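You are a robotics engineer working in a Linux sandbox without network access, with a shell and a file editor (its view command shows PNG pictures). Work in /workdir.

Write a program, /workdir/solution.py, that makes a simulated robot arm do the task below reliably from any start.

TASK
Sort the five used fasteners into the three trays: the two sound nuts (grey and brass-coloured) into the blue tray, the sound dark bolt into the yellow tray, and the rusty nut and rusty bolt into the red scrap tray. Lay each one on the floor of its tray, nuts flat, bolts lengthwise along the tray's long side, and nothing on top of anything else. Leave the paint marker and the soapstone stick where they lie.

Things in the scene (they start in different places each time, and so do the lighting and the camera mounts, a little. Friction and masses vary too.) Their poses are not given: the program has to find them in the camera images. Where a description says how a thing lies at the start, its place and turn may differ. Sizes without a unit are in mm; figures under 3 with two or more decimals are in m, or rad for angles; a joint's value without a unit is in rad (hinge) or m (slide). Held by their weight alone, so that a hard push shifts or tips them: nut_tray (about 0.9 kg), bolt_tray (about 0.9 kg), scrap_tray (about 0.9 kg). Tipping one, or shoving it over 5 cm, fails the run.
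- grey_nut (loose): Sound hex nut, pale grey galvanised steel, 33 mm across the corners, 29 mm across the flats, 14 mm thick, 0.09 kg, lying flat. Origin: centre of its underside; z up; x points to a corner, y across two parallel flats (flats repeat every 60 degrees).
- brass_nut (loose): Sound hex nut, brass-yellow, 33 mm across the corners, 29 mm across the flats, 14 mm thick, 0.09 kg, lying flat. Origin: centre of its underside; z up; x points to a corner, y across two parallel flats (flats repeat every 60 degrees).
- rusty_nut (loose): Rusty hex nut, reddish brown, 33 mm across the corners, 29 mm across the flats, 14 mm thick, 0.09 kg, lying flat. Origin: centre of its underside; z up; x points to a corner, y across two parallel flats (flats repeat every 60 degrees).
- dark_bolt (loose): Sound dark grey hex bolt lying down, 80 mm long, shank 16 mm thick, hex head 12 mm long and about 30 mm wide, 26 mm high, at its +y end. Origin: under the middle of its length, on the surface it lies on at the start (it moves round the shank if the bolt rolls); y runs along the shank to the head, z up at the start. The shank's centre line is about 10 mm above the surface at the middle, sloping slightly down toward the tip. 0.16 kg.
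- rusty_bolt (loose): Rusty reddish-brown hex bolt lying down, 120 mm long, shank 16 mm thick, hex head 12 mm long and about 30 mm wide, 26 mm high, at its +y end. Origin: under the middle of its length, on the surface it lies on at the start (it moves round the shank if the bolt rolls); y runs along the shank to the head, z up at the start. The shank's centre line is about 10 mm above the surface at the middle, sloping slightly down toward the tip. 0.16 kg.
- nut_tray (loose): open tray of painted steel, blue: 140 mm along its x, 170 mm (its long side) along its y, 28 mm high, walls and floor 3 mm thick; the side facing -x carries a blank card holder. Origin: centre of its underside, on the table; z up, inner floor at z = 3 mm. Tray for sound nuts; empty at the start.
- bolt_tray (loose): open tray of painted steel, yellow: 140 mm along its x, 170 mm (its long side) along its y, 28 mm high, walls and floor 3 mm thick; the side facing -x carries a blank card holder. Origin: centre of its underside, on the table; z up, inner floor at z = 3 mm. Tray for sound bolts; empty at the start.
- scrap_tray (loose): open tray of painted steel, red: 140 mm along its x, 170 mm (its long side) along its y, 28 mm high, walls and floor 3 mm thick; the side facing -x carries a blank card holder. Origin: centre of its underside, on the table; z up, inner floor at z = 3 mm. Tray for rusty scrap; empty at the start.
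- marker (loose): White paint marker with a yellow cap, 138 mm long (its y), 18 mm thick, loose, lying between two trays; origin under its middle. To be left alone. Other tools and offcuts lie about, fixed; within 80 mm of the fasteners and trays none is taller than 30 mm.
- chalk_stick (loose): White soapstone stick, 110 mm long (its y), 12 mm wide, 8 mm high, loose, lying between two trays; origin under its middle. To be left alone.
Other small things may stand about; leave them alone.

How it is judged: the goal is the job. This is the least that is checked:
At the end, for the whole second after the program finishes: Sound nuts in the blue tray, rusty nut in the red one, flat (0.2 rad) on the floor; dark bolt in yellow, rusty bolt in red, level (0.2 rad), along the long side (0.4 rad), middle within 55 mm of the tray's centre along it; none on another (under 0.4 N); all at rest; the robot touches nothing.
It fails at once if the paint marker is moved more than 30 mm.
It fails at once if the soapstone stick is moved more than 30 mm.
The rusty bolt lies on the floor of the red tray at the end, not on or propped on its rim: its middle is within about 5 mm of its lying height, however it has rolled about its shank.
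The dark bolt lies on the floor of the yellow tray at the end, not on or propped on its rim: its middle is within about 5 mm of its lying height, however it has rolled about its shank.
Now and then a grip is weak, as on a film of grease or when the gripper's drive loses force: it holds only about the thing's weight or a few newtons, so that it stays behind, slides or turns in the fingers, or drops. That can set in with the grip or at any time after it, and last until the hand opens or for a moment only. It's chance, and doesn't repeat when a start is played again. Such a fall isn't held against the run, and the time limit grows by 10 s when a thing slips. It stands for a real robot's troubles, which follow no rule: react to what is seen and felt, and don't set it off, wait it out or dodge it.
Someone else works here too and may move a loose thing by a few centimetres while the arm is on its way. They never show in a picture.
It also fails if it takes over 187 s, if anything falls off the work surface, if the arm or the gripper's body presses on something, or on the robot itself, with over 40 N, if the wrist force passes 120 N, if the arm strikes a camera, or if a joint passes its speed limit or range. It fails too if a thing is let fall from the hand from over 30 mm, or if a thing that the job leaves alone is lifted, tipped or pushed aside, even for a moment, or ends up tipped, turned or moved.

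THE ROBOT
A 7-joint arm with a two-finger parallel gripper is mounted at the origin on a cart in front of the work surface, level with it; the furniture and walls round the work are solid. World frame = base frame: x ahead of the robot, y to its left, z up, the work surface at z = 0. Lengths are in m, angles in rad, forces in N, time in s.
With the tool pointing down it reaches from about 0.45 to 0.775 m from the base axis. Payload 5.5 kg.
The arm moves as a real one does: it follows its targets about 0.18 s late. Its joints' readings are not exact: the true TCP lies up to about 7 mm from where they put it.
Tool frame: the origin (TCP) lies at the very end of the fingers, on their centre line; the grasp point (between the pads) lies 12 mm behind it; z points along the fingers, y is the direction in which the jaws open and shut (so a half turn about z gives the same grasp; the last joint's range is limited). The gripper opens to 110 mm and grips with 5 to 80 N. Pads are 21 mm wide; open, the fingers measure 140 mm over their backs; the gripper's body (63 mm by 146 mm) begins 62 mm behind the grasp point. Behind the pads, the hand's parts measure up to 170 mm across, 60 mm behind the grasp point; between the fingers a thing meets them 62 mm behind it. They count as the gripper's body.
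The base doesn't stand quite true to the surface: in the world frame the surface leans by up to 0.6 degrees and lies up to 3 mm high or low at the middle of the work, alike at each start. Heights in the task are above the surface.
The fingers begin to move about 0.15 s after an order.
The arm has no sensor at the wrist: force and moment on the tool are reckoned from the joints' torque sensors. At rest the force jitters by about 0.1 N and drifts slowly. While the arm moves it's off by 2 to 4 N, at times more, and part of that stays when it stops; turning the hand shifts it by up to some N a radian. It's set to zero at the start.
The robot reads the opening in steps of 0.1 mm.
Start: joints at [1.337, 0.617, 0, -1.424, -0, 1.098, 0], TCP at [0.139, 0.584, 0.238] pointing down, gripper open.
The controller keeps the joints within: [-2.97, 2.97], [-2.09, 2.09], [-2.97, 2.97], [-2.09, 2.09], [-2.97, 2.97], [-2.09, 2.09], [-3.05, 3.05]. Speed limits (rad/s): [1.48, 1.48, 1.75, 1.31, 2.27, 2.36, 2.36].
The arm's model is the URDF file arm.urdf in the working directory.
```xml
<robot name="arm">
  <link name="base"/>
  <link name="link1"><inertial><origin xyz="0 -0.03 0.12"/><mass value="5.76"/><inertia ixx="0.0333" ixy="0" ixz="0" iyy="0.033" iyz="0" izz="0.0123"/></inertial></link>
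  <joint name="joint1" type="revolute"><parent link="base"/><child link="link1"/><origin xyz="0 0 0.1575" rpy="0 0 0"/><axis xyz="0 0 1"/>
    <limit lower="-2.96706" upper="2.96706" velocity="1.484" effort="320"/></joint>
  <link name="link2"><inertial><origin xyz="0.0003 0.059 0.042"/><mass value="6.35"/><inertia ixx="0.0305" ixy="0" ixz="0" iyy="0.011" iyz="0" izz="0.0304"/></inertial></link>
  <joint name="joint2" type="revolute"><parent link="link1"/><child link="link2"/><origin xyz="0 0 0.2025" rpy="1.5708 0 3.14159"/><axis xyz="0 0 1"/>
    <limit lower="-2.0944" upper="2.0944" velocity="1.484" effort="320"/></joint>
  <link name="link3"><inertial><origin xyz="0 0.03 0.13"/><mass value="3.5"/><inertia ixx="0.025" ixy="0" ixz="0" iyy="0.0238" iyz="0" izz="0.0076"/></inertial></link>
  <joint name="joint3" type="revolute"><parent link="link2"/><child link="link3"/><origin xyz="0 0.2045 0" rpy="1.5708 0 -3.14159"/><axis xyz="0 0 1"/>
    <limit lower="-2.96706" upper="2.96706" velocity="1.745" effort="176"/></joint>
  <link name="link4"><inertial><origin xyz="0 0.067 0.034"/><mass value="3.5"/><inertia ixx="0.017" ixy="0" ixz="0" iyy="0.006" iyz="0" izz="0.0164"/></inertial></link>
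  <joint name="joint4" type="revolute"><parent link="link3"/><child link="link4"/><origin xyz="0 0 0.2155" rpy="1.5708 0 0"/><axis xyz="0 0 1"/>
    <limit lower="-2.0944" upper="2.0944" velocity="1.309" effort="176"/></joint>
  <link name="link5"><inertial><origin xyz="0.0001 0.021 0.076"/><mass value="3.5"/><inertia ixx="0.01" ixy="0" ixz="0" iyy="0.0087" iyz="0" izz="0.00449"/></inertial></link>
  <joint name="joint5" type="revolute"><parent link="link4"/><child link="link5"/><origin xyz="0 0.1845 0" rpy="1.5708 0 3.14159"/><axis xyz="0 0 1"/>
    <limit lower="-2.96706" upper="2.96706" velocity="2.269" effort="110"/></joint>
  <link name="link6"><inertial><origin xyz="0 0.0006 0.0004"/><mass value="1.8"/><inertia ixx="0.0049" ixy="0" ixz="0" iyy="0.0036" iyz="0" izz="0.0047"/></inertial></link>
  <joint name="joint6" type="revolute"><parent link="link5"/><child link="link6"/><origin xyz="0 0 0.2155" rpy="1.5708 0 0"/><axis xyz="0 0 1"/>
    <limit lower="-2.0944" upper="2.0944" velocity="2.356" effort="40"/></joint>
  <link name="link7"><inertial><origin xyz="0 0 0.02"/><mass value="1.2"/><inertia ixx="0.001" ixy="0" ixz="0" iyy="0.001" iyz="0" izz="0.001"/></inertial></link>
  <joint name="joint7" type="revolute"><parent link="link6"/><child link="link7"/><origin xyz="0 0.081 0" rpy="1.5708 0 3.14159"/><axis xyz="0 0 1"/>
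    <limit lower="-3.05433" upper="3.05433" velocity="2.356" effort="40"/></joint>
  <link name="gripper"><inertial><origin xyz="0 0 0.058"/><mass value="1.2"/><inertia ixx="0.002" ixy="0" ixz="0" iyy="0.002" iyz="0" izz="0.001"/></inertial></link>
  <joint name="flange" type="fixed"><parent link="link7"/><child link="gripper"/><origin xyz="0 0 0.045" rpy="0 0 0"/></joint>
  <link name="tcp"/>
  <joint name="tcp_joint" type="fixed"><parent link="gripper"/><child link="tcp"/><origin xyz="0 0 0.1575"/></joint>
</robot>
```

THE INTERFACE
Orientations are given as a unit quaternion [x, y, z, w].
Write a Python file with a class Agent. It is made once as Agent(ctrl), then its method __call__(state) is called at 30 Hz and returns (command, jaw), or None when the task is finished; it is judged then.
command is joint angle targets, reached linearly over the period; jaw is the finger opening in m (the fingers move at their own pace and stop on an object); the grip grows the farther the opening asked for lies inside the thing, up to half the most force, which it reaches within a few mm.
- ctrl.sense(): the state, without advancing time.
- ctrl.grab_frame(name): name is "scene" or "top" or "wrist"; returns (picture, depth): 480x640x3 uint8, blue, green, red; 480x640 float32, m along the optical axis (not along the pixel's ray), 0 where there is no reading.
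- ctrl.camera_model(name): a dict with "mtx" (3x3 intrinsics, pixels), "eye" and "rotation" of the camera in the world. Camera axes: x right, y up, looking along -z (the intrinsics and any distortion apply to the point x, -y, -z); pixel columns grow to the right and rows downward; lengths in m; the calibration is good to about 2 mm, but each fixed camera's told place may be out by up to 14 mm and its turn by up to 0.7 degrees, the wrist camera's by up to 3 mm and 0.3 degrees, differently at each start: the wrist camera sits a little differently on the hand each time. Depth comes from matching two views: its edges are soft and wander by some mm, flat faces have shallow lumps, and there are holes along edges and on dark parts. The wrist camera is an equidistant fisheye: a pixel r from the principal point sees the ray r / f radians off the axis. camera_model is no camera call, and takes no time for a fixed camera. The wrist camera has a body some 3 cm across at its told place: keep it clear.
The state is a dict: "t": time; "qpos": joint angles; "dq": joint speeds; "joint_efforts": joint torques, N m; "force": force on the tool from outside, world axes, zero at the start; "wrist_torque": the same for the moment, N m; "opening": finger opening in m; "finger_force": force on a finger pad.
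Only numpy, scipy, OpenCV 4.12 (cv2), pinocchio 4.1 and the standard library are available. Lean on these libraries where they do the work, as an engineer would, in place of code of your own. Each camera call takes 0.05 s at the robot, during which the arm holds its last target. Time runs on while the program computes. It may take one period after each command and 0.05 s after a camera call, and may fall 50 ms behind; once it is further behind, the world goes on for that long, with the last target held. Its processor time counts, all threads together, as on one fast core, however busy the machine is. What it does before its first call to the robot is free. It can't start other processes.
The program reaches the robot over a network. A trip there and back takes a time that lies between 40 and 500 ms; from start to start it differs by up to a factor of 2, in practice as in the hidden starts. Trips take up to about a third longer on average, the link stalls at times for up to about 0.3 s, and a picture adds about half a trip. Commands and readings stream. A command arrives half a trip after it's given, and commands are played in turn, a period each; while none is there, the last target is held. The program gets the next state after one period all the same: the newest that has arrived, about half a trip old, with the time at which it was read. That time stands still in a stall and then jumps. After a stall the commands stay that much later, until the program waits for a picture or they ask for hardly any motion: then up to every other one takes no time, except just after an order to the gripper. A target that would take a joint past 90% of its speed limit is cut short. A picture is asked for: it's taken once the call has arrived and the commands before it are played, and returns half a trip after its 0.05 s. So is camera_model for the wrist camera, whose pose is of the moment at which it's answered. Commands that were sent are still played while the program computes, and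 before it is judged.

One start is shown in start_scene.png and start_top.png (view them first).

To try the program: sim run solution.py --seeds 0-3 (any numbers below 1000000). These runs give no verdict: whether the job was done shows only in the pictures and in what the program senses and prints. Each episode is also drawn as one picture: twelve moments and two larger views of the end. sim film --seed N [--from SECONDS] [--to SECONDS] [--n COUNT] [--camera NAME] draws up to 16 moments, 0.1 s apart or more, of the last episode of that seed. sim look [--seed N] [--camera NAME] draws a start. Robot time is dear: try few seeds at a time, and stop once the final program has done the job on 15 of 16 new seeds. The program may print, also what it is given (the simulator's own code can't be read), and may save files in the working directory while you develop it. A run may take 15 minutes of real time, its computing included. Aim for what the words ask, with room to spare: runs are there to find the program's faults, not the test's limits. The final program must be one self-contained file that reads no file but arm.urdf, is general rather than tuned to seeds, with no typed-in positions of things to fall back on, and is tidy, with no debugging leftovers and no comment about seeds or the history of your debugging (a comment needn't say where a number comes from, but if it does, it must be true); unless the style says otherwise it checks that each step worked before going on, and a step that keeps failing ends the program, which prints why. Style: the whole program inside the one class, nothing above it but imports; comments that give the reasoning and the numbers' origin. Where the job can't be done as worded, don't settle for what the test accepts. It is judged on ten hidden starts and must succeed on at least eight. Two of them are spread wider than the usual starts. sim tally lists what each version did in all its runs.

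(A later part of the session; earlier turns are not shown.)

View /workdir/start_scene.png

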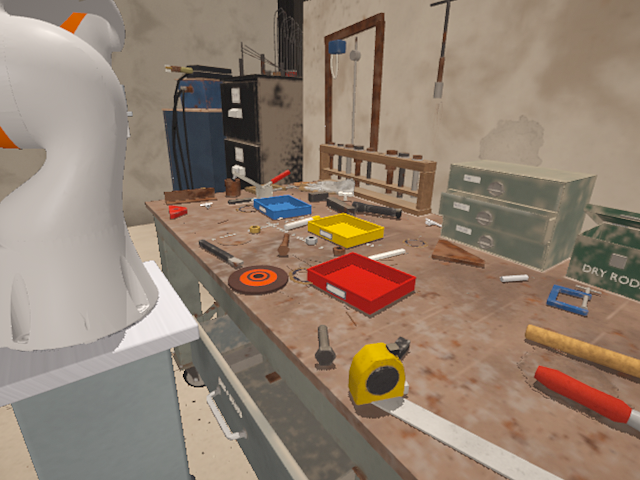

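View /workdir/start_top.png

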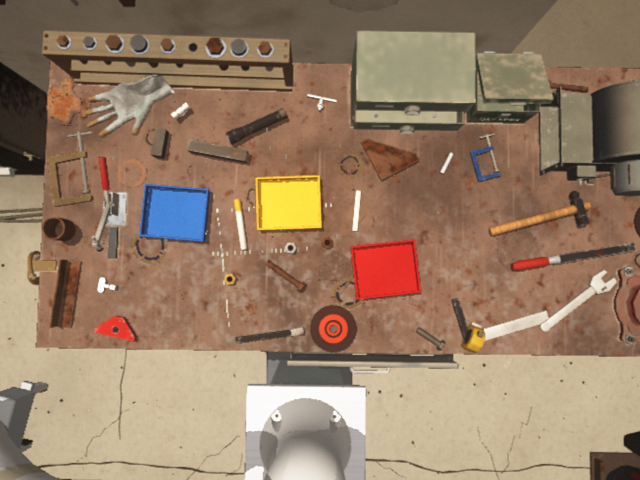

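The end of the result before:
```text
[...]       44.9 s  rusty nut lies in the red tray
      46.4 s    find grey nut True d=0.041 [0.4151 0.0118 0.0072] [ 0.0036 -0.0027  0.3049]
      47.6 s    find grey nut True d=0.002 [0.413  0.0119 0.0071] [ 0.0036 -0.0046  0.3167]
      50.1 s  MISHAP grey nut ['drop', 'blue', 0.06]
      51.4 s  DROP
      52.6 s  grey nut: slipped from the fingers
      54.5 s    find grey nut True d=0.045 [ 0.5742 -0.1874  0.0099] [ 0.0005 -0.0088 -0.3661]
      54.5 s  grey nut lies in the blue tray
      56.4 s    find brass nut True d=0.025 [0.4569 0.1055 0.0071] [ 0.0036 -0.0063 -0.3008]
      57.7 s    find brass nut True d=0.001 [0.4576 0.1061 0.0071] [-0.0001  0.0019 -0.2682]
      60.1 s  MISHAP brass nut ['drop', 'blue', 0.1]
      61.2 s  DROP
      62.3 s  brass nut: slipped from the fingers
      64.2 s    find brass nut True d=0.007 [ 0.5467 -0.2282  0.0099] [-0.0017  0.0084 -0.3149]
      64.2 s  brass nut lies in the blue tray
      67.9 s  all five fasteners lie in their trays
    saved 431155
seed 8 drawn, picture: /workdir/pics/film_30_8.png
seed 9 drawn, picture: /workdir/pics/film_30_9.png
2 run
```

```bash
cd /workdir; python3 -c "
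import cv2,numpy as np
a=[cv2.imread(f'pics/film_30_{i}.png')[675:,600:] for i in (8,9)]
b=[cv2.imread(f'pics/film_15_{i}.png')[675:,600:] for i in (8,9)]
cv2.imwrite('m.png',np.vstack([np.hstack([cv2.resize(x[100:340,80:500],None,fx=2,fy=2) for x in p]) for p in zip(b,a)]))"; sed -n 20,135p solution.py
```

View /workdir/m.png

```text
    The job is a generator that yields once per control period. Lengths are in m, angles in rad.
    A hand pose is (x, y, z, yaw, pitch): yaw is the heading from the TCP to the wrist camera,
    square to the jaws, and pitch turns the hand about the jaws' direction. A fastener's frame has
    its origin in its middle, z along a nut's bore, x along a bolt toward its head.
    """

    # Sizes from the task.
    NUT_FLATS, NUT_THICK = 0.029, 0.014
    SHANK, HEAD_FLATS, HEAD_LONG = 0.016, 0.026, 0.012
    TRAY_HALF = np.array([0.070, 0.085])
    WALL, RIM, TRAY_FLOOR = 0.003, 0.028, 0.003
    PAD_HALF, FINGER_THICK = 0.0105, 0.015
    PALM = 0.072                 # TCP to the nearest part of the hand's body: 12 + 60 mm
    BODY_HALF = (0.032, 0.085)
    BOLT_BALANCE = 0.008         # middle to centre of mass, from the volumes of head and shank
    PAD_LONG = 0.0271            # TCP to the pads' upper end, measured with the wrist camera

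    # The arm, from the URDF. The elbow's range lets the wrist come no nearer to the base axis than
    # 0.412, and the arm is straight at 0.82; a margin is kept to both.
    WRIST_TO_TCP = 0.2835
    WRIST_RADII = (0.418, 0.79)
    MAX_TWIST = 2.7              # hand's yaw against the arm's bearing; joint 7 ends at 3.05
    RATE = 30

    # Choices.
    TIP_GAP = 0.003              # fingertips above the ground: clear of 1 mm sighting errors
    LAY_GAP = 0.002              # fastener above the tray's floor when the jaws open
    SQUEEZE = 0.002              # jaw order inside the fastener; measured to give the full 40 N
    EASED = 0.0008               # the same for laying down: an early touch slides it in the pads
    RELEASE = 0.005              # how far each finger backs off to let go
    LOOK_HEIGHT = 0.09           # from here the wrist camera sees 80 mm round a spot ...
    LOOK_BACK = 0.045            # ... that lies this far to the camera's side of the fingers
    CELL = 0.002                 # of the height maps
    TRIES = 6                    # rounds per fastener

    # Hue ranges of the trays' paint on OpenCV's scale of 0..180, red reckoned round zero.
    PAINT = {"blue": (98, 120), "yellow": (18, 36), "red": (-6, 4)}

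    def __init__(self, ctrl):
        self.ctrl = ctrl
        cv2.setNumThreads(1)   # all threads' time counts, so more of them gain nothing
        self.model = pin.buildModelFromUrdf("arm.urdf")
        self.data = self.model.createData()
        self.tcp = self.model.getFrameId("tcp")
        self.state = ctrl.sense()
        self.q = np.array(self.state["qpos"])
        start = self.forward(self.q)
        yaw = np.arctan2(-start.rotation[1, 0], -start.rotation[0, 0])
        self.home = np.r_[start.translation, yaw, 0.0]   # out of the top camera's way
        self.hand = self.home.copy()
        self.jaw = 0.05
        self.held = None
        self.lost_at = None
        self.trays = {}
        # Bolts go first, as they need the most room. A slot is the preferred place in the tray's
        # frame: two things lie side by side across a tray with at least 14 mm all round.
        self.parts = [
            self.make_part("rusty bolt", "rust", 0.120, "red", 0.024),
            self.make_part("dark bolt", "steel", 0.080, "yellow", 0.0),
            self.make_part("rusty nut", "rust", None, "red", -0.032),
            self.make_part("grey nut", "steel", None, "blue", 0.028),
            self.make_part("brass nut", "brass", None, "blue", -0.028),
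        ]
        self.script = self.job()

    def __call__(self, state):
        self.state = state
        if self.held is not None and self.lost_at is None and self.jaws_empty():
            self.lost_at = self.forward(state["qpos"]).translation[:2]
        try:
            next(self.script)
        except StopIteration:
            return None
        except RuntimeError as reason:
            self.say(f"giving up: {reason}")
            return None
        return self.q.copy(), self.jaw

    def say(self, text):
        print(f"{self.state['t']:6.1f} s  {text}")

    # ------------------------------------------------------------------ the job

    def job(self):
        yield from self.calibrate()
        yield from self.survey()
        queue = list(self.parts)
        while queue:
            while queue:
                part = queue.pop(0)
                if not (yield from self.sort(part)):
                    queue.append(part)   # the others go first: one of them may be in the way
            # Someone may have moved a thing since it was last seen from close by.
            yield from self.survey()
            queue = [part for part in self.parts if not self.still_there(part)]
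            for part in queue:
                part.doubts += 1
            # Two close looks outweigh the coarse view from the top.
            queue = [part for part in queue if part.doubts < 2]
        self.say("all five fasteners lie in their trays")

    def sort(self, part):
        """Works on one fastener. True once it is seen to lie right, False to come back to it."""
        while True:
            view = yield from self.locate(part)
            if view is not None and self.lies_right(part):
                self.say(f"{part.name} lies in the {part.tray} tray")
                return True
            part.tries += 1
            if part.tries > self.TRIES:
                raise RuntimeError(f"{part.name} not sorted in {self.TRIES} tries ({part.trouble})")
            if view is None:
                self.note(part, "not found")
                yield from self.survey()
                return False
            grasp = yield from self.approach(part, view)
```

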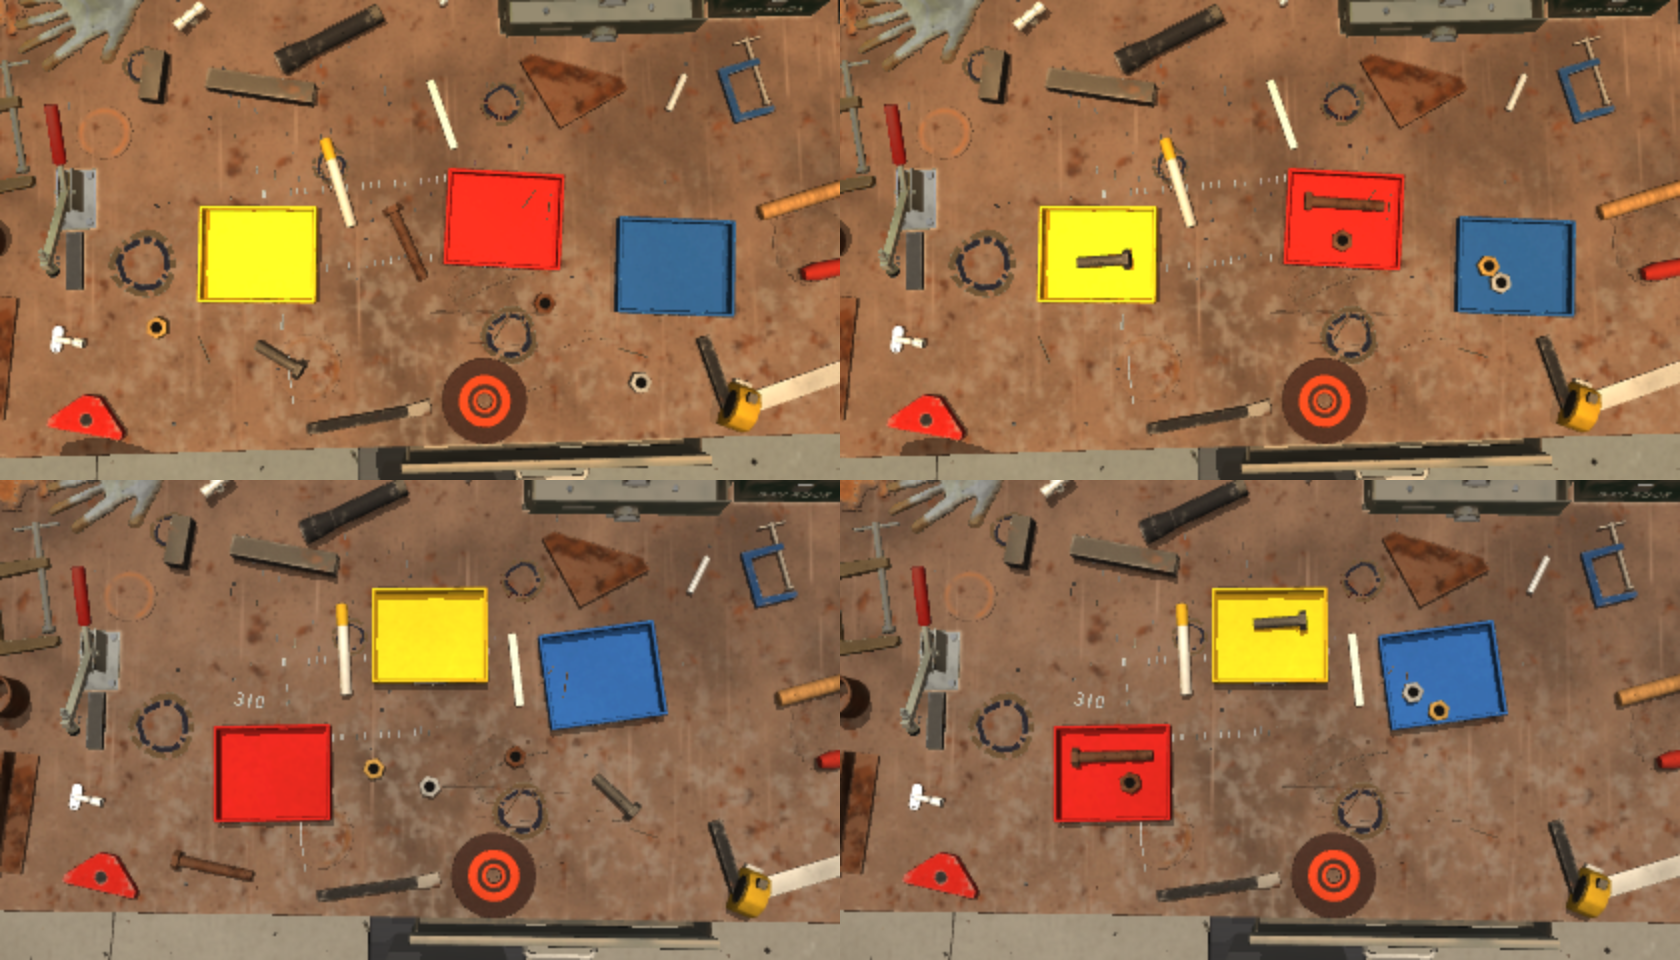

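```bash
cd /workdir; PYTHONPATH=dev python3 - <<'E'
from ed import Ed
rep=Ed()
s=rep.s
a=s.index("        if self.lost_at is None and part.length:");b=s.index("    def check_load(")
rep(s[a:b],'''        if self.lost_at is None and part.length:
            yield from self.check_load(part)   # a bolt that has swung down would sweep the bench
        laid = False
        while not laid and self.lost_at is None:
            height = self.carry_height(part)
            yield from self.travel(self.viewpoint(slot, yaw, height, self.LOOK_BACK / 2), speed=0.4)
            view = yield from self.check_load(part)
            laid = self.lost_at is None and (yield from self.lay(part, view, yaw))
            if not laid and self.lost_at is None:
                self.note(part, "met something above the tray's floor")
                self.count_try(part)
                self.jaw = self.width(part) - self.SQUEEZE
                yield from self.rise(height)
        if self.lost_at is not None:
            self.note(part, "slipped from the fingers")
            part.spots = [(self.lost_at, None)]
        part.pose = None
        yield from self.let_go(part, max(self.width(part), self.state["opening"]) + 2 * self.RELEASE)

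''')
rep('''        """Lowers the held fastener to just above the tray's floor."""''','''        """Lowers the held fastener to just above the tray's floor. True if it may be let go."""''')
rep('''        if not landed and self.lost_at is None:
            self.note(part, "touched down early")
''','''        # One that slid since the last look touches down early, by up to the 12 mm held in the pads.
        return self.hand[2] < stages[-1][2] + 0.014
''')
rep("def let_go(self, part):","def let_go(self, part, opening):")
rep('''self.set_jaw(max(self.width(part), self.state["opening"]) + 2 * self.RELEASE)''','self.set_jaw(opening)')
rep("        yield from self.let_go(part)\n        return False","        yield from self.let_go(part, grasp.opening)\n        return False")
rep('''            part.tries += 1
            if part.tries > self.TRIES:
                raise RuntimeError(f"{part.name} not sorted in {self.TRIES} tries ({part.trouble})")
''','''            self.count_try(part)
''')
rep('''    def note(self''','''    def count_try(self, part):
        part.tries += 1
        if part.tries > self.TRIES:
            raise RuntimeError(f"{part.name} not sorted in {self.TRIES} tries ({part.trouble})")

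    def note(self''')
rep('''                return self.note(part, "the fingers met something")
''','''                yield from self.rise(grasp.above)
                return self.note(part, "the fingers met something")
''')
rep('''        inside = self.wall_distance(tray, outline).max() < 0.001
        height''','''        inside = self.wall_distance(tray, outline).max() < 0.001
        # Touching another side by side is allowed, but worth a few tries to put right, as the
        # camera cannot tell whether they press on each other.
        for other in self.parts:
            if other is not part and other.pose is not None and part.tries < self.TRIES // 2:
                if min(self.gap(part, other), self.gap(other, part)) < 0.002:
                    return False
        height''')
rep('''    def width(self''','''    def gap(self, part, other):
        """How near the other fastener's corners come to this one."""
        return self.distance(part, self.apply(part.pose.inverse() * other.pose, other.outline)).min()

    def width(self''')
rep('''    # Hue ranges of the trays' paint on OpenCV's scale of 0..180, red reckoned round zero.
    PAINT = {"blue": (98, 120), "yellow": (18, 36), "red": (-6, 4)}''','''    # The trays' paint: hue range (OpenCV's 0..180, red reckoned round zero) and least saturation.
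    # Measured hues are 107, 20 to 31 and 1; rust and the bench lie near 10.
    PAINT = {"blue": (95, 125, 100), "yellow": (18, 40, 120), "red": (-8, 4, 140)}''')
rep('''        vivid = valid & (saturation > 140) & (value > 40)
        paint = {name: vivid & (hue >= low) & (hue <= high) for name, (low, high) in self.PAINT.items()}
''','''        paint = {name: valid & (value > 30) & (hue >= low) & (hue <= high) & (saturation > least)
                 for name, (low, high, least) in self.PAINT.items()}
        bare = valid & ~np.any(list(paint.values()), axis=0)
''')
rep("cloud[valid & ~vivid & (","cloud[bare & (")
E
sed -i 's/yield from s.let_go(p)/yield from s.let_go(p,max(s.width(p),s.state["opening"])+.01)/' dev/mishap.py; sed -i 's/s.fr\[:55\]/s.fr[:40]/' dev/rec.py
cat > dev/col.py <<'E'
import sys,pickle,numpy as np,cv2
sys.path.insert(0,'.')
from solution import Agent
np.set_printoptions(precision=1,suppress=True,linewidth=200)
ks=[457879,447783,440990,455324,451628,428494,432723,447094,427189,431155,441698,425099]
class C:
    def __init__(s,d): s.d=d
    def sense(s): return s.d['st']
    def grab_frame(s,n): return s.d[n][0]
    def camera_model(s,n): return s.d[n][1]
def hsv(c):
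    h,s,v=cv2.cvtColor(np.median(c,0).astype(np.float32)[None,None],cv2.COLOR_BGR2HSV)[0,0];return h/2,s*255,v
R=[]
for k in ks:
    d=pickle.load(open(f'data/p2_{k}.pkl','rb'));a=Agent(C(d));dw=a.drop_walls;V=[]
    a.drop_walls=lambda v,b:(V.append(v),dw(v,b))
    list(a.survey());v=V[0];row=list(hsv(v.colours[np.abs(v.points[:,2])<.004]))
    for p in a.parts[2:]:
        r=np.linalg.norm(v.points[:,:2]-p.spots[0][0],axis=1);row+=hsv(v.colours[(r>.009)&(r<.0135)&(v.points[:,2]>.0065)])
    R.append(row)
R=np.array(R);print('bench rust grey brass');print(R);print(R.mean(0));print(R.std(0))
E
python3 dev/col.py
```

```text
bench rust grey brass
[[ 12.3 107.3 145.    9.6 158.3 116.   17.9  36.2 183.   17.  146.1 185. ]
 [ 12.5 119.5 143.   11.3 154.  101.   19.4  46.6 186.   16.7 160.2 183. ]
 [ 12.4 114.1 152.   11.  150.9 120.   16.6  39.3 188.   16.9 152.5 189. ]
 [ 11.7 105.2 143.    9.1 160.  110.   16.6  35.6 168.5  17.6 156.7 205. ]
 [ 12.5 111.3 165.   10.3 159.9 114.   19.2  31.7 213.5  18.9 155.8 234. ]
 [ 12.2 118.7 159.    9.2 167.7 111.   13.8  55.3 170.5  17.1 157.9 218. ]
 [ 11.1 107.7 135.    9.  153.  105.   16.7  26.1 176.   17.3 160.  196. ]
 [ 12.1 111.8 130.    9.1 168.3 100.   18.6  31.3 171.   17.8 160.9 187. ]
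 [ 11.9 122.9 168.   10.1 169.  126.   19.1  51.1 184.5  18.3 162.5 237. ]
 [ 12.1 112.4 152.    9.2 169.3 117.5  19.6  33.1 200.   18.5 161.2 223. ]
 [ 11.9 112.6 154.   10.2 143.7 110.   15.8  47.6 193.   15.3 144.  170. ]
 [ 11.6 110.6 143.    9.  165.1 105.   17.5  35.2 174.   18.  157.  203. ]]
[ 12.  112.8 149.1   9.8 159.9 111.3  17.6  39.1 184.   17.4 156.2 202.5]
[ 0.4  5.1 11.   0.8  7.9  7.5  1.7  8.6 12.9  0.9  5.7 20.5]
```

```bash
cd /workdir; sed -n 100,440p solution.py; awk 'length>100' solution.py | wc -l; awk 'length>105' solution.py
```

```text
        print(f"{self.state['t']:6.1f} s  {text}")

    # ------------------------------------------------------------------ the job

    def job(self):
        yield from self.calibrate()
        yield from self.survey()
        queue = list(self.parts)
        while queue:
            while queue:
                part = queue.pop(0)
                if not (yield from self.sort(part)):
                    queue.append(part)   # the others go first: one of them may be in the way
            # Someone may have moved a thing since it was last seen from close by.
            yield from self.survey()
            queue = [part for part in self.parts if not self.still_there(part)]
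            for part in queue:
                part.doubts += 1
            # Two close looks outweigh the coarse view from the top.
            queue = [part for part in queue if part.doubts < 2]
        self.say("all five fasteners lie in their trays")

    def sort(self, part):
        """Works on one fastener. True once it is seen to lie right, False to come back to it."""
        while True:
            view = yield from self.locate(part)
            if view is not None and self.lies_right(part):
                self.say(f"{part.name} lies in the {part.tray} tray")
                return True
            self.count_try(part)
            if view is None:
                self.note(part, "not found")
                yield from self.survey()
                return False
            grasp = yield from self.approach(part, view)
            if grasp is None:
                return False
            if (yield from self.grip(part, grasp)):
                yield from self.deliver(part)

    def count_try(self, part):
        part.tries += 1
        if part.tries > self.TRIES:
            raise RuntimeError(f"{part.name} not sorted in {self.TRIES} tries ({part.trouble})")

    def note(self, part, trouble):
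        part.trouble = trouble
        self.say(f"{part.name}: {trouble}")

    def locate(self, part):
        """Looks from close by at each spot where the fastener may be; the view that shows it."""
        for spot, heading in part.spots:
            self.jaw = self.width(part) + 0.02
            yaw = self.hand[3] + self.bearing(spot) - self.bearing(self.hand)
            yaws = [yaw, self.bearing(spot)] if heading is None else [heading, heading + np.pi]
            yaw = min(yaws, key=lambda option: self.turn_cost(spot, option))
            yield from self.travel(self.viewpoint(spot, yaw, self.LOOK_HEIGHT))
            view = yield from self.look()
            if self.find(part, view, spot):
                return view
        return None

    def approach(self, part, view):
        """Brings the open fingers down round the fastener; the grasp, or None if that failed."""
        for _ in range(4):
            grasp = self.plan_grasp(part, view)
            if grasp is None:
                return self.note(part, "no room for the fingers")
            # The last look is taken just over the fastener, so that a move by someone else is seen.
            lined_up = (np.linalg.norm(grasp.pose[:2] - self.hand[:2]) < 0.008
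                        and abs(self.wrap(grasp.pose[3] - self.hand[3])) < 0.2)
            self.jaw = grasp.opening
            yield from self.move(self.at_height(grasp.pose, grasp.above), brief=lined_up)
            if lined_up:
                if (yield from self.move(grasp.pose, speed=0.08, guarded=True)):
                    return grasp
                yield from self.rise(grasp.above)
                return self.note(part, "the fingers met something")
            view = yield from self.look()
            if not self.find(part, view, part.pose.translation[:2]):
                return self.note(part, "gone from under the hand")
        return self.note(part, "would not stay under the hand")

    def grip(self, part, grasp):
        """Closes the jaws and lifts the fastener."""
        part.in_hand = self.forward(self.q).inverse() * self.lifted(part.pose, part.ground)
        part.in_hand.translation[1] = 0.0   # the jaws centre it
        part.droop = 0.0
        yield from self.set_jaw(self.width(part) - self.SQUEEZE)
        # The pads give 0.8 mm, so a 3 mm wall caught with the fastener would show as 2.2 mm more.
        if not self.jaws_empty() and self.state["opening"] < grasp.width + 0.0015:
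            self.held = part
            yield from self.rise(self.carry_height(part))
            return True
        self.note(part, "the jaws did not close on it alone")
        yield from self.let_go(part, grasp.opening)
        return False

    def jaws_empty(self):
        """Empty jaws close on to their order and feel nothing; a weak grip still holds them apart."""
        return self.state["opening"] < self.jaw + 0.0003 and self.state["finger_force"] < 0.5

    def deliver(self, part):
        """Carries the held fastener to its tray and lays it on the floor there."""
        tray = self.trays[part.tray]
        slot = tray[:2] + self.turned(part.slot, tray[2])
        # The jaws open across the tray for a bolt, along it for a nut: there is room either way.
        heading = tray[2] + (np.pi / 2 if part.length else 0.0)
        yaw = min((heading, heading + np.pi), key=lambda option: self.turn_cost(slot, option))
        if self.lost_at is None and part.length:
            yield from self.check_load(part)   # a bolt that has swung down would sweep the bench
        laid = False
        while not laid and self.lost_at is None:
            height = self.carry_height(part)
            yield from self.travel(self.viewpoint(slot, yaw, height, self.LOOK_BACK / 2), speed=0.4)
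            view = yield from self.check_load(part)
            laid = self.lost_at is None and (yield from self.lay(part, view, yaw))
            if not laid and self.lost_at is None:
                self.note(part, "met something above the tray's floor")
                self.count_try(part)
                self.jaw = self.width(part) - self.SQUEEZE
                yield from self.rise(height)
        if self.lost_at is not None:
            self.note(part, "slipped from the fingers")
            part.spots = [(self.lost_at, None)]
        part.pose = None
        yield from self.let_go(part, max(self.width(part), self.state["opening"]) + 2 * self.RELEASE)

    def check_load(self, part):
        """Looks at how the fastener sits in the fingers, and lifts it higher if it hangs low."""
        view = yield from self.look()
        if self.lost_at is None:
            seen = self.find_in_hand(part, view)
            if not seen:
                self.note(part, "not made out in the hand")
            part.droop = abs(part.in_hand.rotation[2, 0]) if seen else 1.0
            yield from self.rise(self.carry_height(part))
        return view

    def lay(self, part, view, yaw):
        """Lowers the held fastener to just above the tray's floor. True if it may be let go."""
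        tray = self.trays[part.tray]
        yaw += self.wrap(4 * (tray[2] - yaw)) / 4   # square to the tray as it now stands
        slot = self.plan_slot(part, view, yaw)
        floor = self.ground(view, slot) + self.TRAY_FLOOR
        # Up to 0.7 rad of pitch the hand's body stays above the rim, and that takes a nut held on
        # edge past its tipping point. Less has to do where the wrist runs out of range.
        for most_pitch in (0.7, 0.5, 0.25, 0.0):
            stages = self.plan_lay(part, slot, yaw, floor, most_pitch)
            if all(self.joint_path(self.path(self.hand, stage)) for stage in (stages[0], stages[-1])):
                break
        part.spots = [(slot, yaw if part.length else None)]
        yield from self.move(self.at_height(stages[0], self.hand[2]), speed=0.3)
        if part.droop > 0.3:
            self.jaw = self.width(part) - self.EASED   # it may well touch down early
        # Had the fastener just dropped, the fingertips would come down on it before the news
        # arrived. So they halt above its lying height (14 mm, or 20 mm at a bolt's balance point)
        # and go on only once the readings have caught up.
        halt = max(floor + (0.021 if part.length else 0.0155), stages[0][2] + 0.003)
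        landed = yield from self.move(self.at_height(stages[0], halt), speed=0.15, guarded=True)
        if landed:
            self.jaw = self.width(part) - self.EASED
            yield from self.settle()
        for stage in stages:
            landed = landed and (yield from self.move(stage, speed=0.05, guarded=True))
        yield from self.hold(0.1)
        # One that slid since the last look touches down early, by up to the 12 mm held in the pads.
        return self.hand[2] < stages[-1][2] + 0.014

    def let_go(self, part, opening):
        self.held = self.lost_at = None
        yield from self.set_jaw(opening)
        yield from self.rise(self.carry_height(part))

    def lies_right(self, part):
        """The task's conditions, each with room to spare."""
        tray, pose = self.trays[part.tray], part.pose
        outline = self.apply(pose, part.outline)
        inside = self.wall_distance(tray, outline).max() < 0.001
        # Touching another side by side is allowed, but worth a few tries to put right, as the
        # camera cannot tell whether they press on each other.
        for other in self.parts:
            if other is not part and other.pose is not None and part.tries < self.TRIES // 2:
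                if min(self.gap(part, other), self.gap(other, part)) < 0.002:
                    return False
        height = pose.translation[2] - self.TRAY_FLOOR
        if not part.length:
            flat = abs(pose.rotation[2, 2]) > np.cos(0.12)
            return inside and flat and height < self.NUT_THICK / 2 + 0.003
        # Lying on head and tip, a bolt slopes by up to 0.1 rad and its middle is 10 to 12 mm up.
        across, along = self.turned(pose.rotation[:2, 0], -tray[2])
        middle = self.turned(pose.translation[:2] - tray[:2], -tray[2])
        return (inside and abs(pose.rotation[2, 0]) < 0.14 and height < 0.0145
                and abs(across / along) < np.tan(0.25) and abs(middle[1]) < 0.045)

    def still_there(self, part):
        """The latest survey shows the fastener where the wrist camera saw it in its tray."""
        tray = self.trays[part.tray]
        place = tray[:2] + self.turned(part.place, tray[2])
        part.spots.sort(key=lambda spot: np.linalg.norm(spot[0] - place))
        if part.spots and np.linalg.norm(part.spots[0][0] - place) < 0.012:
            return True
        part.spots.insert(0, (place, None))
        return False

    # ------------------------------------------------------------------ planning

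    def plan_grasp(self, part, view):
        """The roomiest grasp, or None: the hand's pose, the opening before it, the width to expect,
        and a height at which the fingers clear everything near."""
        centre, axes = part.pose.translation, part.pose.rotation
        others = self.obstacles(view, centre, 0.12)
        others = others[self.distance(part, self.apply(part.pose.inverse(), others)) > 0.003]
        floor = self.TRAY_FLOOR if self.in_a_tray(centre) else 0.0
        ground = self.ground(view, centre)
        best, best_score = None, -np.inf
        for point, yaw, width, flaw in self.holds(part):
            local = self.turned(others[:, :2] - point[:2], -yaw)
            under_body = others[self.box_distance(local, self.BODY_HALF) < 0.004, 2]
            tips = max(point[2] - 0.008, floor + self.TIP_GAP,
                       under_body.max(initial=0.0) + 0.003 - self.PALM)
            if tips > point[2] - 0.002:
                continue
            in_way = others[:, 2] > tips - 0.002
            turning = self.turn_cost(centre, yaw)
            for gap in (0.009, 0.006, 0.004, 0.0025):
                pose, opening = np.r_[point[:2], 0.0, yaw, 0.0], width + 2 * gap
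                room = self.finger_room(pose, opening, others[in_way])
                # Nothing else may lie between the jaws, a wall least of all; 3 points are noise.
                caught = np.sum(self.box_distance(local[in_way], [self.PAD_HALF, opening / 2]) < 0)
                # Room on either side of a finger counts most, then the hold, then little turning.
                score = min(room, gap) + 0.2 * min(room, 0.012) - flaw - 0.001 * min(turning, 4.0)
                if room > 0.001 and caught <= 3 and turning < 100 and score > best_score:
                    pose[2] = ground + tips + self.tip_dip(pose, opening)
                    near = others[np.linalg.norm(local, axis=1) < 0.06, 2]
                    top = np.r_[near, self.apply(part.pose, part.outline)[:, 2], self.RIM].max()
                    best = SimpleNamespace(pose=pose, opening=opening, width=width,
                                           above=pose[2] - tips + top + 0.012)
                    best_score = score
        return best

    def holds(self, part):
        """Ways to hold the fastener: point, yaw, width, and the room one would give up to avoid it."""
        centre, axes = part.pose.translation, part.pose.rotation
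        heading, corners = self.bearing(axes[:, 0]), self.NUT_FLATS / np.cos(np.pi / 6)
        if part.length:
            # Best at the balance point, where even a weak grip does not let it swing.
            for shift, turn in product((0.0, 0.006, -0.008, -0.016, -0.024, -0.032), (0.0, np.pi)):
                yield (centre + axes[:, 0] * (self.BOLT_BALANCE + shift), heading + turn,
                       self.SHANK, 0.2 * abs(shift))
        elif abs(axes[2, 2]) > np.cos(0.25):
            for turn in np.arange(6) * np.pi / 3:
                yield centre, heading + turn, self.NUT_FLATS, 0.0
                yield centre, heading + turn + np.pi / 6, corners, 0.007
        else:
            # A nut that leans or stands on edge is held on its tilt axis, to be levelled by pitch.
            for turn in (0.0, np.pi):
                yield centre, self.bearing(axes[:, 2]) + turn, corners, 0.0

    def plan_slot(self, part, view, yaw):
        """The free place in the tray nearest to the fastener's slot."""
        tray = self.trays[part.tray]
        others = [self.obstacles(view, tray, 0.115)]
        others += [self.apply(other.pose, other.outline) for other in self.parts
                   if other is not part and other.pose is not None]   # the hand may hide them
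        others = np.vstack(others)
        half = np.array([part.length / 2, 0.015] if part.length else [0.017, 0.017])

        def score(place):
            pose = np.r_[tray[:2] + self.turned(place, tray[2]), 0.0, yaw]
            own = self.box_distance(self.turned(others[:, :2] - pose[:2], -yaw), half).min()
            fingers = self.finger_room(pose, self.width(part) + 2 * self.RELEASE, others)
            return min(own, fingers + 0.004, 0.012) - 0.05 * np.linalg.norm(place - part.slot)

        along = 0.016 if part.length else 0.048
        places = product(np.arange(-0.044, 0.045, 0.004), np.arange(-along, along + 0.001, 0.016))
        return tray[:2] + self.turned(max(map(np.array, places), key=score), tray[2])

    def plan_lay(self, part, slot, yaw, floor, most_pitch):
        """Hand poses that lay the fastener level at the slot, however it has turned in the fingers."""
        axes = part.in_hand.rotation
        x, _, z = axes[:, 0] if part.length else np.cross([0.0, 1.0, 0.0], axes[:, 2])
        slope = self.wrap(2 * np.arctan2(z, x)) / 2
        pose = np.r_[slot, 0.0, yaw, np.clip(slope, -most_pitch, most_pitch) if abs(slope) > 0.15 else 0.0]
        tool = self.tool(pose)
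        # A bolt that hangs too steeply to be levelled by pitch is stood on its low end and swung down about it.
        rest = slope - pose[4]
        swings = np.linspace(0.0, rest, 4) if part.length and abs(rest) > 0.15 else [0.0]
        poses = [tool * self.swung(part.in_hand, swing) for swing in swings]
        low_end = np.array([-np.sign(poses[0].rotation[2, 0]) * (part.length or 0.0) / 2, 0.0, 0.0])
        low_end_at = slot + (poses[-1].rotation @ low_end)[:2]
        lowest_tips = self.TIP_GAP + self.tip_dip(pose, self.width(part))
        return [np.r_[slot + low_end_at - self.apply(held, low_end)[:2],
                      floor + max(self.LAY_GAP - self.apply(held, part.outline)[:, 2].min(), lowest_tips),
                      pose[3:]] for held in poses]

    def finger_room(self, pose, opening, points):
        """Least distance, seen from above, between the two fingers and the points."""
        local = np.abs(self.turned(points[:, :2] - pose[:2], -pose[3]))
        local[:, 1] -= (opening + self.FINGER_THICK) / 2
        return self.box_distance(local, [self.PAD_HALF, self.FINGER_THICK / 2]).min(initial=1.0)

    def turn_cost(self, place, yaw):
        """How far the wrist must turn for this yaw; dear if out of range or close to tall things."""
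        twist = self.wrap(yaw - self.bearing(place))
        now = self.wrap(self.hand[3] - self.bearing(self.hand))
        # The wrist camera sits 75 mm out from the tool's axis and 138 mm above the TCP.
        local = self.turned(self.tall[:, :2] - place[:2], -yaw)
        body = self.box_distance(local[self.tall[:, 2] > self.PALM - 0.01], self.BODY_HALF)
        camera = self.box_distance(local[self.tall[:, 2] > 0.11] - [0.075, 0.0], [0.02, 0.025])
        crowding = 0.03 - min(body.min(initial=0.03), camera.min(initial=0.03))
        return abs(twist - now) + 300 * crowding + (100 if abs(twist) > self.MAX_TWIST else 0)

    def viewpoint(self, spot, yaw, height, back=LOOK_BACK):
        """A hand pose from which the spot is seen beside the fingers, not behind them."""
        return np.r_[spot - self.turned([back, 0.0], yaw), height, yaw, 0.0]

    def carry_height(self, part):
        """High enough to clear the rims even if a bolt swings about its middle. One that droops
        (the sine of its slope) may also slide until it hangs by its end."""
        return self.RIM + (part.length * max(0.5, part.droop) + 0.015 if part.length else 0.035)

    # ------------------------------------------------------------------ seeing

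    def calibrate(self):
        """Finds how the wrist camera sits on the hand, with the fingers as the reference."""
        yield from self.set_jaw(self.jaw)
        camera = self.ctrl.camera_model("wrist")
        self.wrist_rays = self.rays(camera["mtx"], fisheye=True)
        self.mount = self.forward(self.state["qpos"]).inverse() * self.camera_pose(camera)
        _, depth = self.ctrl.grab_frame("wrist")
        x, y, z = self.apply(self.mount, (self.wrist_rays * depth[..., None])[depth > 0]).T
        half = self.state["opening"] / 2
        # The fingers' sides give x, the pads' faces y, and the ledge at the pads' upper end z.
        side = (abs(z + 0.027) < 0.018) & (abs(abs(y) - half - 0.008) < 0.002) & (abs(x) < 0.02)
        dx = np.median(x[side]) + self.PAD_HALF
        on_pad = abs(x - dx + 0.001) < 0.007
        face = on_pad & (abs(z + 0.015) < 0.007) & (abs(abs(y) - half) < 0.006)
        dy = (np.median(y[face & (y > 0)]) + np.median(y[face & (y < 0)])) / 2
        ledge = on_pad & (abs(z + self.PAD_LONG) < 0.008) & (abs(abs(y - dy) - half - 0.0012) < 7e-4)
        error = np.array([dx, dy, np.median(z[ledge]) + self.PAD_LONG])
24
        pose = np.r_[slot, 0.0, yaw, np.clip(slope, -most_pitch, most_pitch) if abs(slope) > 0.15 else 0.0]
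        # A bolt that hangs too steeply to be levelled by pitch is stood on its low end and swung down about it.
                      floor + max(self.LAY_GAP - self.apply(held, part.outline)[:, 2].min(), lowest_tips),
            found = [(rough, points) for rough, points, finish in self.candidates(part, view, grid, level)
        known = part.pose is not None and np.allclose(part.pose.translation, pose.translation, atol=0.006)
                               place=None, in_hand=None, droop=0.0, tries=0, doubts=0, trouble="lies wrong")
```

```bash
cd /workdir; PYTHONPATH=dev python3 - <<'E'
from ed import Ed
rep=Ed()
rep("""        pose = np.r_[slot, 0.0, yaw, np.clip(slope, -most_pitch, most_pitch) if abs(slope) > 0.15 else 0.0]
""","""        pitch = np.clip(slope, -most_pitch, most_pitch) if abs(slope) > 0.15 else 0.0
        pose = np.r_[slot, 0.0, yaw, pitch]
""")
rep("""        # A bolt that hangs too steeply to be levelled by pitch is stood on its low end and swung down about it.
        rest = slope - pose[4]
""","""        # A bolt too steep to be levelled by pitch is stood on its low end and swung down about it.
        rest = slope - pitch
""")
rep("""        return [np.r_[slot + low_end_at - self.apply(held, low_end)[:2],
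                      floor + max(self.LAY_GAP - self.apply(held, part.outline)[:, 2].min(), lowest_tips),
                      pose[3:]] for held in poses]
""","""        stages = []
        for held in poses:
            shift = low_end_at - self.apply(held, low_end)[:2]
            height = max(self.LAY_GAP - self.apply(held, part.outline)[:, 2].min(), lowest_tips)
            stages.append(np.r_[slot + shift, floor + height, yaw, pitch])
        return stages
""")
rep("""            found = [(rough, points) for rough, points, finish in self.candidates(part, view, grid, level)
""","""            found = [(rough, points)
                     for rough, points, finish in self.candidates(part, view, grid, level)
""")
rep("""        known = part.pose is not None and np.allclose(part.pose.translation, pose.translation, atol=0.006)
""","""        known = (part.pose is not None
                 and np.linalg.norm(part.pose.translation - pose.translation) < 0.008)
""")
rep("""tries=0, doubts=0, trouble="lies wrong")""","""tries=0, doubts=0,
                               trouble="lies wrong")""")
rep("""        if self.lost_at is None and part.length:
            yield from self.check_load""","""        if part.length:
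            yield from self.check_load""")
rep("""        view = yield from self.look()
        if self.lost_at is None:
            seen""","""        if self.lost_at is not None:
            return None
        view = yield from self.look()
        if self.lost_at is None:
            seen""")
rep("""        self.jaw = 0.05
        self.held = None
        self.lost_at = None
""","""        self.jaw = 0.05                                  # both pads are then well in the wrist view
        self.held = None                                 # the fastener being carried
        self.lost_at = None                              # where the hand was when it lost it
""")
rep("""        self.trays = {}
""","""        self.trays = {}                                  # colour: (x, y, yaw)
        self.tall = None                                 # points on things higher than the rims
        self.mount = self.wrist_rays = None              # the wrist camera, from calibrate()
""")
rep('''        """A fastener's record; a nut has no length."""''','''        """A fastener's record; a nut has no length. Spots are (place, heading) to look for it at,
        pose is where the wrist camera last saw it over the bench, place the same in its tray."""''')
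rep("    BODY_HALF = (0.032, 0.085)\n","    BODY_HALF = (0.032, 0.085)   # the hand's body, square to the jaws and along them\n")
E
cp solution.py dev/v_final1.py; sim run solution.py --seeds 100-107 | cut -c1-200
```

```text
seed 100: ran (93.08 s, 7.93 s of it while the program computed)
  peaks (forces smoothed over 0.04 s; joint_speed as a share of its limit): {'wrist_N': 8.27, 'joint_speed': 0.73}
  printed:
      19.1 s  rusty bolt lies in the red tray
      35.7 s  dark bolt lies in the yellow tray
      49.3 s  rusty nut lies in the red tray
      63.3 s  grey nut lies in the blue tray
      75.4 s  brass nut lies in the blue tray
      85.4 s  dark bolt lies in the yellow tray
      89.8 s  all five fasteners lie in their trays
seed 101: ran (79.24 s, 6.43 s of it while the program computed)
  peaks (forces smoothed over 0.04 s; joint_speed as a share of its limit): {'wrist_N': 8.7, 'joint_speed': 0.74}
  printed:
      20.8 s  rusty bolt lies in the red tray
      34.1 s  dark bolt lies in the yellow tray
      46.5 s  rusty nut lies in the red tray
      60.7 s  grey nut lies in the blue tray
      71.9 s  brass nut lies in the blue tray
      75.8 s  all five fasteners lie in their trays
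seed 102: ran (86.18 s, 8.32 s of it while the program computed)
  peaks (forces smoothed over 0.04 s; joint_speed as a share of its limit): {'wrist_N': 6.92, 'joint_speed': 0.74}; upsets: ['grey_nut was moved 26 mm at 5.6 s']
  printed:
      20.8 s  rusty bolt lies in the red tray
      35.4 s  dark bolt lies in the yellow tray
      46.9 s  rusty nut lies in the red tray
      58.9 s  grey nut lies in the blue tray
      70.1 s  brass nut lies in the blue tray
      79.7 s  rusty nut lies in the red tray
      82.7 s  all five fasteners lie in their trays
seed 103: ran (75.92 s, 6.01 s of it while the program computed)
  peaks (forces smoothed over 0.04 s; joint_speed as a share of its limit): {'wrist_N': 6.34, 'joint_speed': 0.74}; upsets: ['grey_nut was moved 18 mm at 5.1 s']
  printed:
      16.6 s  rusty bolt lies in the red tray
      31.1 s  dark bolt lies in the yellow tray
      45.3 s  rusty nut lies in the red tray
      57.2 s  grey nut lies in the blue tray
      68.6 s  brass nut lies in the blue tray
      72.2 s  all five fasteners lie in their trays
seed 104: ran (79.21 s, 6.12 s of it while the program computed)
  peaks (forces smoothed over 0.04 s; joint_speed as a share of its limit): {'wrist_N': 7.66, 'joint_speed': 0.74}
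  printed:
      19.4 s  rusty bolt lies in the red tray
      31.8 s  dark bolt lies in the yellow tray
      45.9 s  rusty nut lies in the red tray
      58.9 s  grey nut lies in the blue tray
      72.0 s  brass nut lies in the blue tray
      75.7 s  all five fasteners lie in their trays
seed 105: ran (99.75 s, 7.19 s of it while the program computed)
  peaks (forces smoothed over 0.04 s; joint_speed as a share of its limit): {'wrist_N': 6.49, 'joint_speed': 0.74}; upsets: ['grey_nut was moved 29 mm at 5.6 s']
  printed:
      20.9 s  rusty bolt lies in the red tray
      35.5 s  dark bolt lies in the yellow tray
      42.6 s  rusty nut: slipped from the fingers
      50.8 s  rusty nut: slipped from the fingers
      64.3 s  rusty nut lies in the red tray
      79.0 s  grey nut lies in the blue tray
      93.9 s  brass nut lies in the blue tray
      95.4 s  all five fasteners lie in their trays
seed 106: ran (88.52 s, 6.52 s of it while the program computed)
  peaks (forces smoothed over 0.04 s; joint_speed as a share of its limit): {'wrist_N': 9.19, 'joint_speed': 0.74}
  printed:
       9.6 s  rusty bolt: slipped from the fingers
      23.3 s  rusty bolt lies in the red tray
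      29.6 s  dark bolt: slipped from the fingers
      43.3 s  dark bolt lies in the yellow tray
      56.5 s  rusty nut lies in the red tray
      69.9 s  grey nut lies in the blue tray
      82.6 s  brass nut lies in the blue tray
      85.0 s  all five fasteners lie in their trays
seed 107: ran (88.45 s, 6.72 s of it while the program computed)
  peaks (forces smoothed over 0.04 s; joint_speed as a share of its limit): {'wrist_N': 7.44, 'joint_speed': 0.74}
  printed:
      19.4 s  rusty bolt lies in the red tray
      33.2 s  dark bolt lies in the yellow tray
      46.3 s  rusty nut lies in the red tray
      54.3 s  grey nut: slipped from the fingers
      67.9 s  grey nut lies in the blue tray
      82.1 s  brass nut lies in the blue tray
      84.3 s  all five fasteners lie in their trays
seed 100 drawn, picture: /workdir/pics/film_38_100.png
seed 101 drawn, picture: /workdir/pics/film_38_101.png
seed 102 drawn, picture: /workdir/pics/film_38_102.png
seed 103 drawn, picture: /workdir/pics/film_38_103.png
seed 104 drawn, picture: /workdir/pics/film_38_104.png
seed 105 drawn, picture: /workdir/pics/film_38_105.png
seed 106 drawn, picture: /workdir/pics/film_38_106.png
seed 107 drawn, picture: /workdir/pics/film_38_107.png
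8 run
```

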